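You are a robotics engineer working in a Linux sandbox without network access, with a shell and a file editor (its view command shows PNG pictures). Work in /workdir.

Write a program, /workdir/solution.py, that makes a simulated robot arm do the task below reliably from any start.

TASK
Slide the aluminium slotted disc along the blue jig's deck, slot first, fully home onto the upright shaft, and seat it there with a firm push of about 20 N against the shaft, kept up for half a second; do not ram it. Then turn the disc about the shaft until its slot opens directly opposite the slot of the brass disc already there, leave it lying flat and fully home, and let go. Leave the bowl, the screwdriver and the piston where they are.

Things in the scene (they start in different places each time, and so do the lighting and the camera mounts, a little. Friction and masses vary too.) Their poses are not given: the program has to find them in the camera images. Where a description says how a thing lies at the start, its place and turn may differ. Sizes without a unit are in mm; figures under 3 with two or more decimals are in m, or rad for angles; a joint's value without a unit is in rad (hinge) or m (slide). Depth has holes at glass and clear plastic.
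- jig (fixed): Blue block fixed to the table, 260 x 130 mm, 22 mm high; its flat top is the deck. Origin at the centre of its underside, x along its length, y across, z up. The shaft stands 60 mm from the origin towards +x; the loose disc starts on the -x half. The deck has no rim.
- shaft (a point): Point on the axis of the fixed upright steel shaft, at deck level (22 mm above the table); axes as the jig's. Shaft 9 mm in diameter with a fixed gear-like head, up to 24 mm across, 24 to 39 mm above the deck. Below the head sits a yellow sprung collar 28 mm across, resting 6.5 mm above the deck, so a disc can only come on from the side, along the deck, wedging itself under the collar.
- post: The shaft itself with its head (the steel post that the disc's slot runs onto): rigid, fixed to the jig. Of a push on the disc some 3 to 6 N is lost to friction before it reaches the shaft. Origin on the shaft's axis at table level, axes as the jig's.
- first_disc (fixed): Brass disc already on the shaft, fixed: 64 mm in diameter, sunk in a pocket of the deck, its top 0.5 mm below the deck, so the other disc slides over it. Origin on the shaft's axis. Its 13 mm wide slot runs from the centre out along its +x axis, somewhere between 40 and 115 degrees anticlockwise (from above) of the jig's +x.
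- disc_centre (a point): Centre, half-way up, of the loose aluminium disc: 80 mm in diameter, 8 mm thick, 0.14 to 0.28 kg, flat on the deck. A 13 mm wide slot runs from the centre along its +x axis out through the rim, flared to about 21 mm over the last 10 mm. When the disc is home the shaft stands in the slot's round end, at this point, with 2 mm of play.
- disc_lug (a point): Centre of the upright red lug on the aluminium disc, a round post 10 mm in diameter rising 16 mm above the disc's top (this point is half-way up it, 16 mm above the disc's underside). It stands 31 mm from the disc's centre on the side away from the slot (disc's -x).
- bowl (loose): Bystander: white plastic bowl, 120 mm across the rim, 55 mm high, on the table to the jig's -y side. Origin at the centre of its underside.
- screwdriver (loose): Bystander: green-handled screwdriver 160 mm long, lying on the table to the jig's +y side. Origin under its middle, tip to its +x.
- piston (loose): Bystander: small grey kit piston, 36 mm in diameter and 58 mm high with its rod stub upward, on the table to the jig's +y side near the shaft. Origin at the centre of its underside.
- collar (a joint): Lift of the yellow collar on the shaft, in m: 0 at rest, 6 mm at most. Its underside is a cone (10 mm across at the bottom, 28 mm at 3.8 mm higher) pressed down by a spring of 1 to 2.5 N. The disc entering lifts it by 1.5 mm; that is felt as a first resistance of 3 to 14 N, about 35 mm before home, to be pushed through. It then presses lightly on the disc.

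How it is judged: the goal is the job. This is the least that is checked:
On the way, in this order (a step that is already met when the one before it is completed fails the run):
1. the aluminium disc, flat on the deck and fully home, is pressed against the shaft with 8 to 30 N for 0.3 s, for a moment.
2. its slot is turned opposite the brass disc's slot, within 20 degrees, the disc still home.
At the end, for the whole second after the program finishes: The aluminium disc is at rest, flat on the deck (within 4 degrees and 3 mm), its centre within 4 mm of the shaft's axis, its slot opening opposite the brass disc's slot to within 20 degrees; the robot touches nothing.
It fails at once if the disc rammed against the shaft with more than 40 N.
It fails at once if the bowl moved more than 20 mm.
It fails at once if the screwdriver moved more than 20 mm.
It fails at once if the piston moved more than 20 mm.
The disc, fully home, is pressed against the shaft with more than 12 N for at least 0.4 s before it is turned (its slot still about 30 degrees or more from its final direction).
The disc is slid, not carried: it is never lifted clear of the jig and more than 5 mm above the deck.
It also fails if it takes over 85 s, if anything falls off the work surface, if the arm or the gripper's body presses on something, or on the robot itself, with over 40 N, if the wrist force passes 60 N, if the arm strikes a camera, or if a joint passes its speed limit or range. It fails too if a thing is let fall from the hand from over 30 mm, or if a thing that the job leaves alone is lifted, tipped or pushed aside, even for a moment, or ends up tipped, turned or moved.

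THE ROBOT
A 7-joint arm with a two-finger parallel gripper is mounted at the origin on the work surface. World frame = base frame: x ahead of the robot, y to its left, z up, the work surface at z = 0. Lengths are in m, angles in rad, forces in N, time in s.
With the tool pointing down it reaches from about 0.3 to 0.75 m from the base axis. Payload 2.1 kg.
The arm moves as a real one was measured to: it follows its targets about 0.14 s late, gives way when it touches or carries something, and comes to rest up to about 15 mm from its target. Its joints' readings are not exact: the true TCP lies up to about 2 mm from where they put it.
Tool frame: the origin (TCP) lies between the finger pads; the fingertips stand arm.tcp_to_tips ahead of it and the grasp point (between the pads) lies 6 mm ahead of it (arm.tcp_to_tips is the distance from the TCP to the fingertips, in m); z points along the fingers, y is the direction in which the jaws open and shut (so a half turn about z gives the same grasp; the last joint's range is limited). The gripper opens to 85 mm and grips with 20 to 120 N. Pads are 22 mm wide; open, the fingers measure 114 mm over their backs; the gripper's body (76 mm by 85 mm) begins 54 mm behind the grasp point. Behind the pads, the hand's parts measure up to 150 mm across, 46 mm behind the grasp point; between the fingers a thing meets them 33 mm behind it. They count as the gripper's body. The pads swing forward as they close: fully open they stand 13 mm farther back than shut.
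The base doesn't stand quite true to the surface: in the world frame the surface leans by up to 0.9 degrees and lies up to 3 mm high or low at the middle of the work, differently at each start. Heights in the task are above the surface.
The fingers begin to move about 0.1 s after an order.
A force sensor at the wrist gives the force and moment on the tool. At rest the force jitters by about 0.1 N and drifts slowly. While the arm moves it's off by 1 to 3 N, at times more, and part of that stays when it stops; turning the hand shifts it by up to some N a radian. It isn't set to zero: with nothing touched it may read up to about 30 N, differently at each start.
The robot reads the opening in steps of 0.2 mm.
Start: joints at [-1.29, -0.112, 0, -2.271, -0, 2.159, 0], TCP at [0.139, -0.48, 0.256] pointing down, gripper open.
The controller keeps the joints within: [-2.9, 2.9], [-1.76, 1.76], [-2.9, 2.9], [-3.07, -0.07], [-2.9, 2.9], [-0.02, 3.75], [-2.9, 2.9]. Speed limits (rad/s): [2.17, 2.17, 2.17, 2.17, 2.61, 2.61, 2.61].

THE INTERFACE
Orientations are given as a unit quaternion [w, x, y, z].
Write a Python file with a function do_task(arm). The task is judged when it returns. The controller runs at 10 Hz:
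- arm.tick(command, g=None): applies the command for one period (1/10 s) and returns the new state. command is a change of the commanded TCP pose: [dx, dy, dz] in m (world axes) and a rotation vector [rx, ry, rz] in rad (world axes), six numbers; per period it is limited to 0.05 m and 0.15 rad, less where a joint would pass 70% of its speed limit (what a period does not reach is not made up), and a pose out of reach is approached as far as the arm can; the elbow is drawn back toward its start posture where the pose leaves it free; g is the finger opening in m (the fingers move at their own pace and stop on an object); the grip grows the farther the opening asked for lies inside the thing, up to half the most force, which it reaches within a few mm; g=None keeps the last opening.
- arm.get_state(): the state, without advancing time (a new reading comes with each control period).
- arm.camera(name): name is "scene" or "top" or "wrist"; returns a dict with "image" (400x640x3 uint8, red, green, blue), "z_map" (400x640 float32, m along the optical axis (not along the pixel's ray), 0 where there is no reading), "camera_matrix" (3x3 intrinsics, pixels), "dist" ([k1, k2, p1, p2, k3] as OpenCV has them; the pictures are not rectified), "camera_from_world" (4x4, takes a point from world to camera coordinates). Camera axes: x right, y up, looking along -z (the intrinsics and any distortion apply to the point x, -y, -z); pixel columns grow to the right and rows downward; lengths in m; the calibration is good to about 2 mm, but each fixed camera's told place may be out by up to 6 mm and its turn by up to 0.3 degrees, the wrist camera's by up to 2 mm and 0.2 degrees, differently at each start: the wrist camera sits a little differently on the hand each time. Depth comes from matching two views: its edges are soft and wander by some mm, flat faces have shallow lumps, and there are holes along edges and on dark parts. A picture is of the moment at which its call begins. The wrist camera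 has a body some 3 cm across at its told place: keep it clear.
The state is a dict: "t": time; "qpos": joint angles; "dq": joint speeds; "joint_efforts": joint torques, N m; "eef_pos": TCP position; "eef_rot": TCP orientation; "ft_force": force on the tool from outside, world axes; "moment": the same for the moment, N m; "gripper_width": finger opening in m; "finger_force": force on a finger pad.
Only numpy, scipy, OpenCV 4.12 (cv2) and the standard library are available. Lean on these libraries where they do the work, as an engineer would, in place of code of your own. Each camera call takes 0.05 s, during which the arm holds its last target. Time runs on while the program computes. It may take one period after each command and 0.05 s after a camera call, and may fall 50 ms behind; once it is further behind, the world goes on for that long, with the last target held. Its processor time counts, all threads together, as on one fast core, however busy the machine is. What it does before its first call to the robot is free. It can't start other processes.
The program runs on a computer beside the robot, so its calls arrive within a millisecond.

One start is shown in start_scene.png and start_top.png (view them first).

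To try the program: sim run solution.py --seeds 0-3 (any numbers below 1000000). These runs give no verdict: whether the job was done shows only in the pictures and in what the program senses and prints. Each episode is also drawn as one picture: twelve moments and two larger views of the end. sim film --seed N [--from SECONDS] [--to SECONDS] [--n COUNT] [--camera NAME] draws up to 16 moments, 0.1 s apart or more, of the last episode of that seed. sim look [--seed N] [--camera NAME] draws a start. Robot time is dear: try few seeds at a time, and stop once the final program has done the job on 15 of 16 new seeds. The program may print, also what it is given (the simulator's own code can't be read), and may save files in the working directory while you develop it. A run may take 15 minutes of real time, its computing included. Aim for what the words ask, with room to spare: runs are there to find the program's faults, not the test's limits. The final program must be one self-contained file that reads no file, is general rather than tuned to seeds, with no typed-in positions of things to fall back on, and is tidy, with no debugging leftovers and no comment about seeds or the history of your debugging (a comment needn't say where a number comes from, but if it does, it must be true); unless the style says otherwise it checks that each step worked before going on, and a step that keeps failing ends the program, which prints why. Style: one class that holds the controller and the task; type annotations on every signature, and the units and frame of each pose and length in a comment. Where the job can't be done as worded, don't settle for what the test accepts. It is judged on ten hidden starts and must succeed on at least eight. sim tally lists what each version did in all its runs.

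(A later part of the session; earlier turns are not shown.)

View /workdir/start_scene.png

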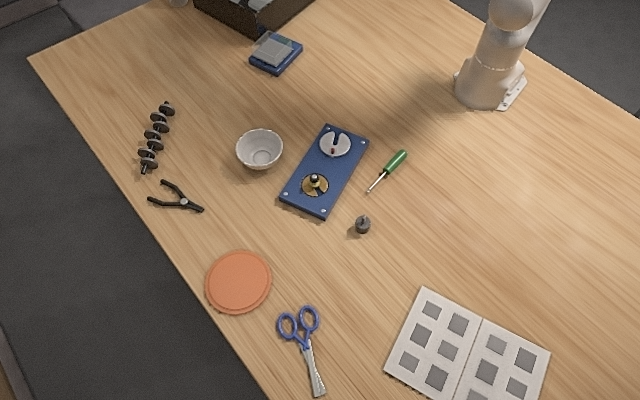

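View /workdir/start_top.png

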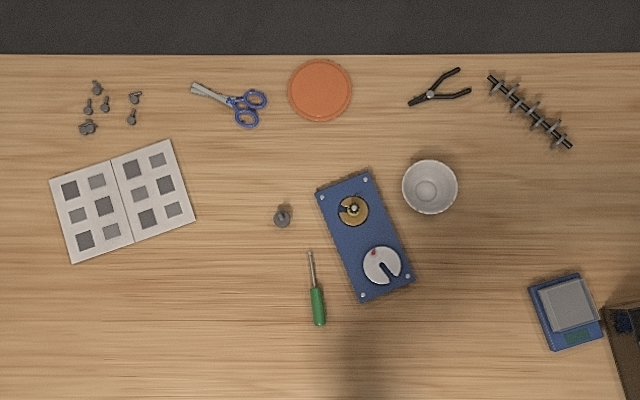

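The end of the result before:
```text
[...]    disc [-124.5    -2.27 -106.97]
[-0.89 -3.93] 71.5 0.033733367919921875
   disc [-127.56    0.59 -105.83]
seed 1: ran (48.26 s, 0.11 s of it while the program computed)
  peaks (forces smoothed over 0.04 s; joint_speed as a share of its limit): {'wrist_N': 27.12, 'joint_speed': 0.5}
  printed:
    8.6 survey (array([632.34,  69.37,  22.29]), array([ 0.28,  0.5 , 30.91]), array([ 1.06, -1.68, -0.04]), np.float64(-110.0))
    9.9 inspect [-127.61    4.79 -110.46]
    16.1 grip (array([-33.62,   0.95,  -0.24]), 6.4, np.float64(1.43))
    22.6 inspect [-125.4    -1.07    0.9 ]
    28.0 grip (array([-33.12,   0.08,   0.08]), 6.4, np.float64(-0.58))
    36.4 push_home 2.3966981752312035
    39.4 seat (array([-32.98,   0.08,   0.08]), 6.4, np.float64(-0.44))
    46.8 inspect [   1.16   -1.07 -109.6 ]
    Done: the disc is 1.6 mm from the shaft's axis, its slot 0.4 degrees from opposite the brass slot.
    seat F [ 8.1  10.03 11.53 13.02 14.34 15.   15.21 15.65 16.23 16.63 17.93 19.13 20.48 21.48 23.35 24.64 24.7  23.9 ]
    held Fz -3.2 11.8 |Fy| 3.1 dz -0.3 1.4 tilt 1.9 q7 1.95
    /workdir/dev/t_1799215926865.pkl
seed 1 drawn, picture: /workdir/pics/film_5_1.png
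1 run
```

```bash
cd /workdir; cat > dev/pl.py <<'E'
import sys,glob,pickle,numpy as np,cv2
f=sys.argv[1] if len(sys.argv)>1 else sorted(glob.glob('dev/t_*.pkl'))[-1]
L,ev,views=pickle.load(open(f,'rb'));t=L[:,0];W=1500
rows=[]
for name,Y,lim in(('pos err mm',(L[:,5:8]-L[:,1:4])*1e3,8),('rot err deg',np.degrees(L[:,12:15]),3),('F',L[:,9:12],26),('pos mm',L[:,5:8]*1e3,170)):
    im=np.full((260,W,3),255,'u1');X=(t-8)/(t[-1]-8)*W
    for k in(-.5,0,.5):cv2.line(im,(0,int(130+130*k)),(W,int(130+130*k)),(200,200,200))
    for s in range(8,int(t[-1]),2):x=int((s-8)/(t[-1]-8)*W);cv2.line(im,(x,0),(x,260),(230,230,230));cv2.putText(im,str(s),(x,255),0,.4,(0,0,0))
    for i,c in enumerate(((0,0,255),(0,160,0),(255,0,0))):cv2.polylines(im,[np.c_[X,130-Y[:,i]/lim*130].astype('i4')],False,c,1,cv2.LINE_AA)
    cv2.putText(im,f'{name} +-{lim}',(5,15),0,.5,(0,0,0));rows.append(im)
cv2.imwrite('m.png',np.vstack(rows))
E
python3 dev/pl.py
```

View /workdir/m.png

View /workdir/pics/film_5_1.png

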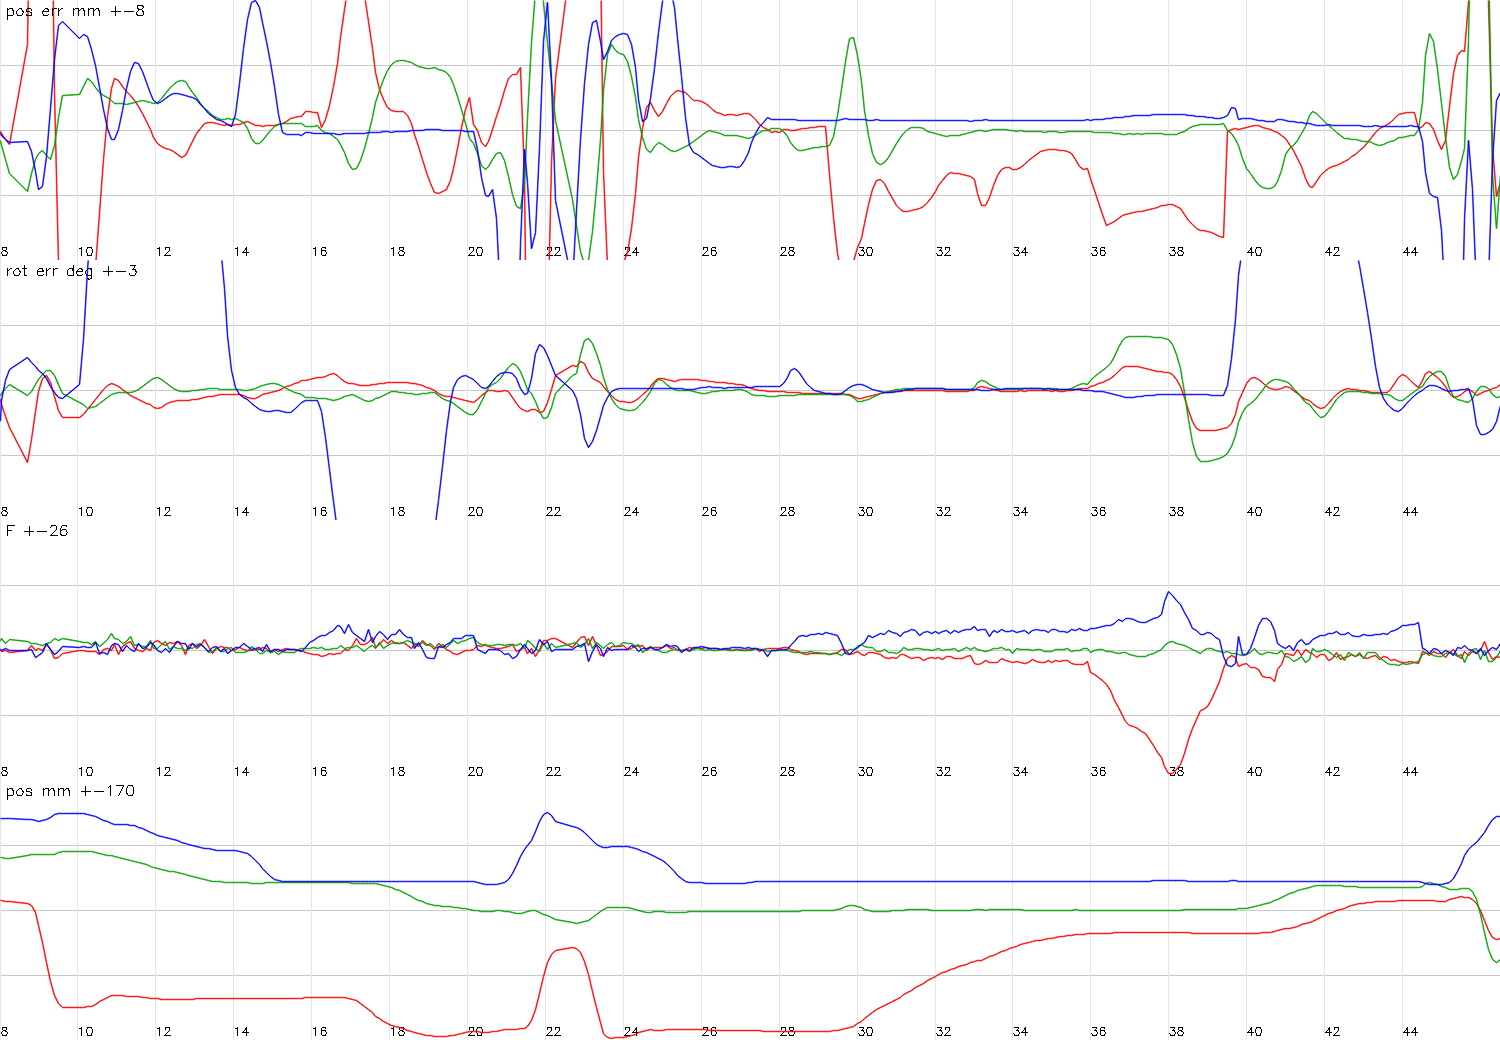

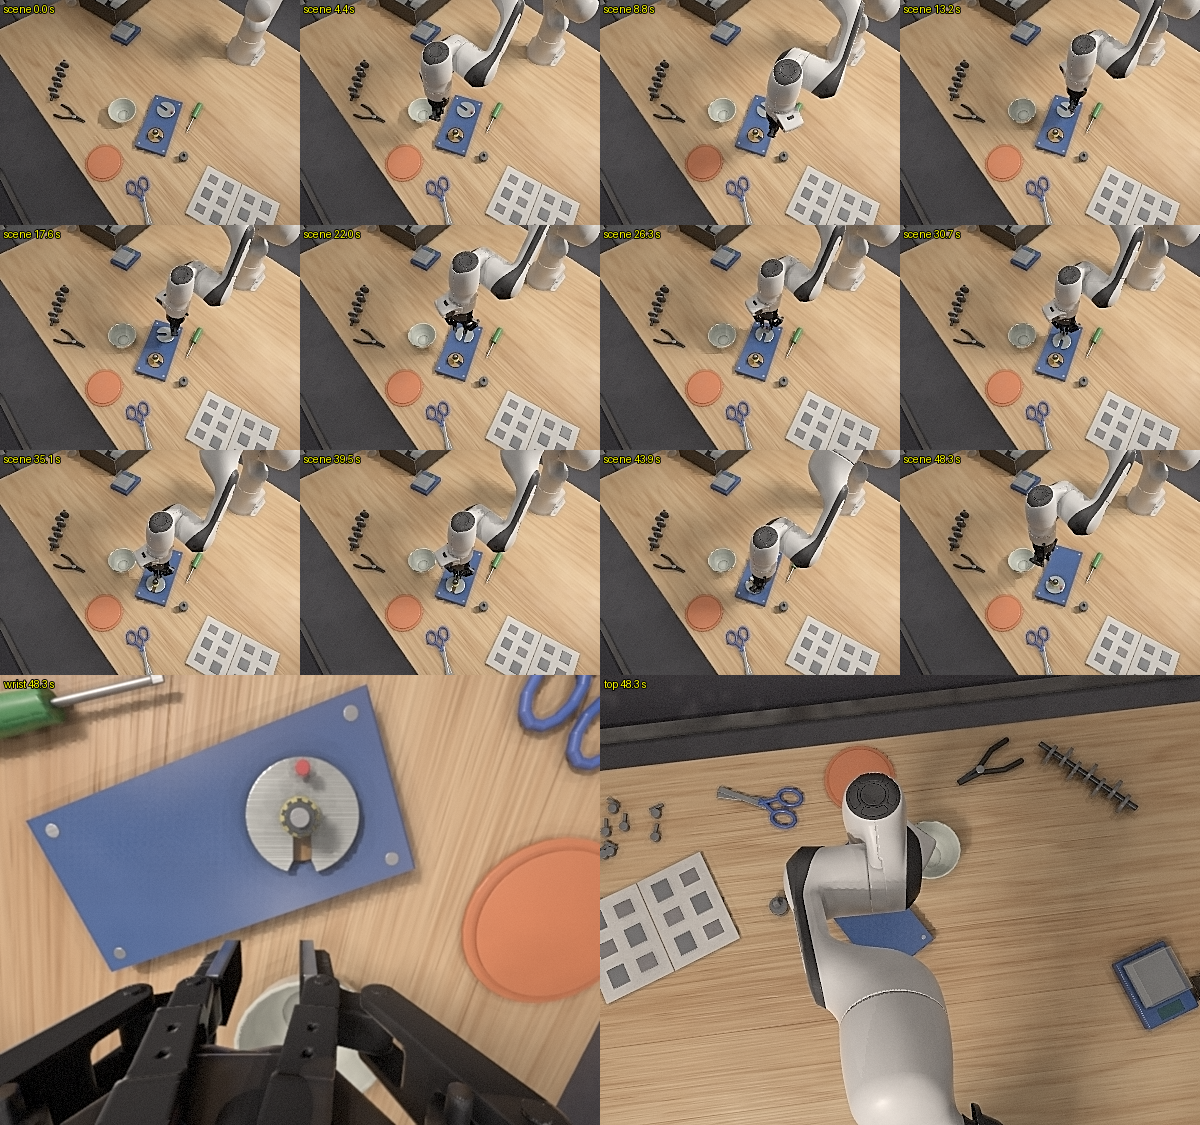

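```bash
cd /workdir; python3 -c "
import pickle,glob,numpy as np
np.set_printoptions(precision=1,suppress=True,linewidth=200)
L,ev,v=pickle.load(open(sorted(glob.glob('dev/t_*.pkl'))[-1],'rb'))
for a,b in((19.6,21.2),(27.2,28.1),(35.6,41),(43.8,45.6)):
  for r in L[(L[:,0]>a)&(L[:,0]<b)]:print(round(r[0],1),r[1:4]*1e3,r[5:8]*1e3,r[9:12],np.degrees(r[12:15]),round(r[15]*1e3,1))
  print()
"; sim film --seed 1 --from 35 --to 46 --n 12 --camera wrist
```

```text
19.6 [-161.2    0.9   37. ] [-163.6    3.7   36.9] [-0.7  1.8  2.2] [-0.2 -0.3  0.1] 6.4
19.8 [-161.2    0.9   37. ] [-162.4    3.    37. ] [-0.8  1.3  2.3] [-0.2 -0.4  0.2] 6.4
19.8 [-161.2    0.9   37. ] [-161.1    2.2   37. ] [-0.4  1.6  2.4] [-0.2 -0.4  0.3] 6.4
20.0 [-161.2    0.9   37. ] [-160.     1.4   36.9] [-0.1  2.   2.9] [-0.2 -0.5  0.3] 6.4
20.0 [-161.2    0.9   37. ] [-159.2    0.4   36.9] [-0.2  2.3  2.9] [-0.3 -0.6  0.3] 6.4
20.2 [-159.2    0.4   37. ] [-158.9   -0.4   36.9] [0.2 2.5 3. ] [-0.3 -0.6  0.2] 6.4
20.2 [-159.2    0.4   37. ] [-159.3   -1.    35.8] [1.  1.4 0.2] [-0.2 -0.5  0.2] 19.8
20.4 [-159.2    0.4   37. ] [-160.    -1.7   34.1] [ 0.8  1.1 -0.2] [-0.1 -0.3  0.1] 27.9
20.4 [-159.2    0.4   37. ] [-160.3   -2.    32.9] [ 1.1  1.  -0.6] [-0.  -0.1  0. ] 27.9
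20.6 [-159.2    0.4   37. ] [-159.9   -1.8   32.9] [0.6 0.9 0.2] [-0.   0.1  0.1] 27.9
20.6 [-159.2    0.4   37. ] [-159.2   -1.4   33.3] [0.5 0.9 0.1] [-0.   0.1  0.2] 27.9
20.8 [-159.2    0.4   39.2] [-158.4   -1.    33.8] [0.4 1.1 0. ] [-0.   0.2  0.3] 27.9
20.8 [-159.2    0.4   44.9] [-157.7   -0.9   34.4] [ 0.2  1.  -0.2] [-0.   0.3  0.4] 27.9
21.0 [-159.2    0.4   52.7] [-156.8   -1.4   35.9] [ 0.4  1.  -0.8] [-0.   0.4  0.4] 27.9
21.0 [-159.2    0.4   61.3] [-156.1   -2.4   40.2] [ 0.8  1.  -0.7] [-0.   0.5  0.4] 27.9
21.2 [-159.2    0.4   69.1] [-155.8   -3.5   48.2] [ 1.2  1.2 -1.6] [-0.2  0.6  0.4] 27.9

27.3 [-158.4   -1.6   37. ] [-157.5   -2.    36.3] [ 0.1 -0.   0.3] [ 0.  -0.1  0.1] 27.9
27.4 [-158.4   -1.6   37. ] [-157.8   -1.9   36.8] [0.3 0.3 0.3] [ 0.  -0.1  0.1] 27.9
27.5 [-158.4   -1.6   37. ] [-158.    -1.7   37.2] [-0.3  0.   0. ] [-0.  -0.1  0.1] 27.9
27.6 [-158.4   -1.6   37. ] [-158.3   -1.6   37.4] [ 0.   0.  -0.1] [-0.  -0.1  0.1] 14.7
27.7 [-158.4   -1.6   37. ] [-158.3   -1.6   37.8] [ 0.3 -0.3 -1.2] [-0.  -0.2  0.1] 6.4
27.8 [-158.4   -1.6   37. ] [-158.5   -1.5   37.7] [ 0.3 -0.1 -0.2] [-0.  -0.1  0.1] 6.4
27.9 [-158.4   -1.6   37. ] [-158.5   -1.5   37.7] [ 0.3 -0.1 -0. ] [-0.  -0.1  0.1] 6.4
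28.0 [-158.4   -1.6   37. ] [-158.5   -1.5   37.7] [ 0.3 -0.1  0.1] [-0.  -0.1  0.1] 6.4

35.7 [-30.    0.1  37. ] [-32.2  -0.   37.6] [-3.  -0.1  4.2] [0.  0.1 0. ] 6.4
35.8 [-29.2   0.1  37. ] [-31.6  -0.   37.6] [-2.9  0.3  3.9] [ 0.   0.1 -0. ] 6.4
35.9 [-28.4   0.1  37. ] [-30.7  -0.   37.6] [-2.4  0.4  3.9] [ 0.   0.1 -0. ] 6.4
36.0 [-27.6   0.1  37. ] [-30.5  -0.   37.6] [-4.4 -0.5  4.4] [ 0.1  0.2 -0. ] 6.4
36.1 [-26.8   0.1  37. ] [-30.5  -0.1  37.6] [-4.8 -0.2  4.4] [ 0.1  0.3 -0. ] 6.4
36.2 [-26.    0.1  37. ] [-30.4  -0.1  37.7] [-5.5  0.1  4.4] [ 0.1  0.4 -0. ] 6.4
36.3 [-25.2   0.1  37. ] [-30.3  -0.1  37.7] [-6.1  0.1  4.7] [ 0.2  0.4 -0. ] 6.4
36.4 [-24.4   0.1  37. ] [-30.2  -0.1  37.7] [-7.  -0.3  4.9] [ 0.2  0.5 -0.1] 6.4
36.5 [-24.4   0.1  37. ] [-30.1  -0.1  37.7] [-8.1 -0.3  4.9] [ 0.3  0.6 -0.1] 6.4
36.6 [-24.4   0.1  37. ] [-30.   -0.1  37.7] [-10.   -0.4   5.3] [ 0.3  0.8 -0.1] 6.4
36.7 [-24.4   0.1  37. ] [-29.8  -0.1  37.7] [-11.5  -0.6   6.1] [ 0.4  1.  -0.1] 6.4
36.8 [-24.4   0.1  37. ] [-29.6  -0.2  37.8] [-13.   -0.4   5.8] [ 0.5  1.1 -0.2] 6.4
36.9 [-24.4   0.1  37. ] [-29.5  -0.2  37.8] [-14.3  -0.6   6.4] [ 0.5  1.2 -0.2] 6.4
37.0 [-24.4   0.1  37. ] [-29.5  -0.1  37.8] [-15.   -0.9   6.2] [ 0.6  1.2 -0.2] 6.4
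37.1 [-24.4   0.1  37. ] [-29.4  -0.2  37.9] [-15.2  -1.    6. ] [ 0.5  1.2 -0.2] 6.4
37.2 [-24.4   0.1  37. ] [-29.4  -0.2  37.9] [-15.7  -1.2   5.7] [ 0.5  1.2 -0.2] 6.4
37.3 [-24.4   0.1  37. ] [-29.4  -0.2  37.9] [-16.2  -1.3   5.5] [ 0.5  1.2 -0.2] 6.4
37.4 [-24.4   0.1  37. ] [-29.3  -0.2  37.9] [-16.6  -1.3   5.6] [ 0.5  1.2 -0.1] 6.4
37.5 [-24.4   0.1  37. ] [-29.3  -0.1  37.9] [-17.9  -0.9   5.9] [ 0.5  1.2 -0.1] 6.4
37.6 [-24.4   0.1  37. ] [-29.2  -0.1  38. ] [-19.1  -0.7   6.2] [ 0.5  1.2 -0.1] 6.4
37.7 [-24.4   0.1  37. ] [-29.1  -0.2  37.9] [-20.5  -0.3   6.6] [ 0.4  1.2 -0.1] 6.4
37.8 [-24.4   0.1  37. ] [-29.   -0.2  38. ] [-21.5   0.2   7.1] [ 0.4  1.2 -0.1] 6.4
37.9 [-24.4   0.1  37. ] [-29.   -0.2  37.9] [-23.3   1.    9.7] [ 0.4  1.2 -0.1] 6.4
38.0 [-24.4   0.1  37. ] [-28.9  -0.2  37.9] [-24.6   1.6  11.8] [ 0.4  1.2 -0.1] 6.4
38.1 [-24.4   0.1  37. ] [-29.   -0.2  37.9] [-24.7   1.6  10.9] [ 0.4  1.1 -0.1] 6.4
38.2 [-24.4   0.1  37. ] [-29.1  -0.2  37.9] [-23.9   1.4   9.8] [ 0.2  0.8 -0.1] 6.4
38.3 [-24.4   0.1  37. ] [-29.2  -0.1  38. ] [-22.9   1.    9.2] [ 0.1  0.5 -0.1] 6.4
38.4 [-24.4   0.1  37. ] [-29.5   0.   37.9] [-20.6   0.8   7.5] [-0.2 -0.  -0.1] 6.4
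38.5 [-24.4   0.1  37. ] [-29.9   0.2  37.9] [-17.8   0.4   6. ] [-0.5 -0.7 -0.1] 6.4
38.6 [-24.4   0.1  37. ] [-30.2   0.3  37.9] [-15.7   0.1   4.4] [-0.7 -1.2 -0.1] 6.4
38.7 [-24.4   0.1  37. ] [-30.4   0.4  37.8] [-13.8  -0.2   3.9] [-0.9 -1.5 -0.1] 6.4
38.8 [-24.4   0.1  37. ] [-30.5   0.4  37.8] [-12.1  -0.7   3.1] [-0.9 -1.6 -0.1] 6.4
38.9 [-24.4   0.1  37. ] [-30.5   0.4  37.8] [-11.9  -0.2   3. ] [-0.9 -1.6 -0.1] 6.4
39.0 [-24.4   0.1  37. ] [-30.6   0.4  37.8] [-11.3   0.2   3.6] [-0.9 -1.6 -0.1] 6.4
39.1 [-24.4   0.1  37. ] [-30.7   0.4  37.8] [-9.9  0.3  3.3] [-0.9 -1.6 -0.1] 6.4
39.2 [-24.4   0.1  37. ] [-30.8   0.4  37.7] [-8.2 -0.   2.5] [-0.9 -1.6 -0.1] 6.4
39.3 [-24.4   0.1  37. ] [-30.9   0.4  37.7] [-6.2 -0.4  2.1] [-0.9 -1.6 -0.1] 6.4
39.4 [-24.4   0.1  37. ] [-31.    0.5  37.8] [-3.6 -0.6 -1.3] [-0.9 -1.5 -0.1] 6.4
39.5 [-31.    0.6  37. ] [-31.1   0.6  37.9] [-1.7 -0.4 -3. ] [-0.9 -1.5  0.1] 6.2
39.6 [-31.   1.  37.] [-31.    0.8  38.4] [-1.  -0.7 -3.2] [-0.8 -1.3  0.7] 6.2
39.7 [-31.    1.5  37. ] [-31.    0.9  38.4] [-1.5 -0.8 -2.6] [-0.6 -1.   1.6] 6.2
39.8 [-31.    2.3  37. ] [-31.    1.3  37.7] [-3.3 -0.8  2.8] [-0.3 -0.8  2.6] 6.2
39.9 [-31.    3.2  37. ] [-30.9   1.5  37.7] [-2.9 -1.1 -0.9] [-0.1 -0.5  3.3] 6.2
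40.0 [-31.    4.4  37. ] [-30.8   2.   37.7] [-2.7 -0.9 -0.9] [ 0.1 -0.4  3.7] 6.2
40.1 [-30.9   5.7  37. ] [-30.7   3.   37.7] [-3.6 -0.5  0.4] [ 0.3 -0.3  4. ] 6.2
40.2 [-30.7   7.1  37. ] [-30.4   4.   37.6] [-3.5  0.3  2.6] [ 0.3 -0.2  4.2] 6.2
40.3 [-30.4   8.6  37. ] [-30.2   5.3  37.6] [-3.9 -0.7  4.8] [ 0.2 -0.1  4.4] 6.2
40.4 [-30.   10.2  37. ] [-29.8   6.7  37.6] [-5.2 -0.9  6.3] [ 0.2 -0.   4.6] 6.2
40.5 [-29.5  11.9  37. ] [-29.4   8.3  37.5] [-5.6 -0.5  6.2] [0.1 0.1 4.9] 6.2
40.6 [-28.9  13.6  37. ] [-28.9  10.   37.5] [-5.6 -0.5  5.6] [0.  0.2 5.1] 6.2
40.7 [-28.1  15.3  37. ] [-28.1  11.9  37.5] [-6.3 -0.7  3.9] [0.  0.2 5.3] 6.2
40.8 [-27.   17.2  37. ] [-27.1  14.   37.6] [-3.9 -0.7  1.3] [0.  0.2 5.5] 6.2
40.9 [-25.7  19.   37. ] [-26.1  16.5  37.6] [-2.8 -0.1  0.8] [0.  0.2 5.7] 6.2

43.9 [11. 30. 37.] [12.  29.6 37.2] [-2.2 -3.1  4.2] [ 0.3 -0.3 -0.5] 6.2
44.0 [11. 30. 37.] [12.  29.6 37.2] [-2.5 -2.7  4.8] [ 0.4 -0.2 -0.4] 6.2
44.1 [11. 30. 37.] [12.1 29.6 37.2] [-2.5 -2.8  4.9] [ 0.3 -0.2 -0.3] 6.2
44.2 [11. 30. 37.] [12.1 29.7 37.3] [-2.3 -2.8  5.1] [ 0.2 -0.1 -0.2] 6.2
44.3 [11. 30. 37.] [12.1 29.7 37.2] [-2.5 -2.4  5. ] [ 0.1 -0.  -0.1] 6.2
44.4 [12.1 29.7 37. ] [12.2 29.7 37.2] [-2.8 -2.3  5.5] [ 0.1  0.  -0.1] 6.2
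44.5 [12.1 29.7 37. ] [12.3 31.4 36.3] [-0.3 -0.8  0.3] [ 0.2  0.1 -0. ] 19.7
44.6 [12.1 29.7 37. ] [12.6 34.2 34.4] [-0.6 -0.7  0.1] [0.4 0.2 0.1] 27.9
44.7 [12.1 29.7 37. ] [12.5 35.6 33.1] [-1.  -0.7 -0.7] [0.4 0.3 0.1] 27.9
44.8 [12.1 29.7 37. ] [12.1 35.1 32.9] [-0.4 -1.2  0.3] [0.4 0.4 0.1] 27.9
44.9 [12.1 29.7 37. ] [11.4 33.4 32.9] [-0.8 -1.2  0.2] [0.3 0.4 0.1] 27.9
45.0 [12.1 29.7 39.2] [10.9 31.3 33. ] [-0.8 -1.3 -0.6] [0.2 0.4 0. ] 27.9
45.1 [12.1 29.7 44.9] [11.5 29.2 34.1] [-1.5 -0.6 -0.1] [ 0.1  0.3 -0. ] 27.9
45.2 [12.1 29.7 52.7] [13.6 27.4 36.6] [-0.4 -0.4 -0.4] [-0.1  0.  -0. ] 27.9
45.3 [12.1 29.7 61.3] [15.6 26.6 41.8] [ 0.  -0.8 -1.2] [-0.2 -0.2 -0. ] 27.9
45.4 [12.1 29.7 69.1] [16.7 26.9 50.3] [-1.1 -1.3  0.5] [-0.2 -0.2 -0. ] 27.9
45.5 [12.1 29.7 74.8] [17.  27.8 60.9] [-1.6 -0.9  0.3] [-0.1 -0.2  0. ] 27.9

picture: /workdir/pics/part_0_1.png
```

View /workdir/pics/part_0_1.png

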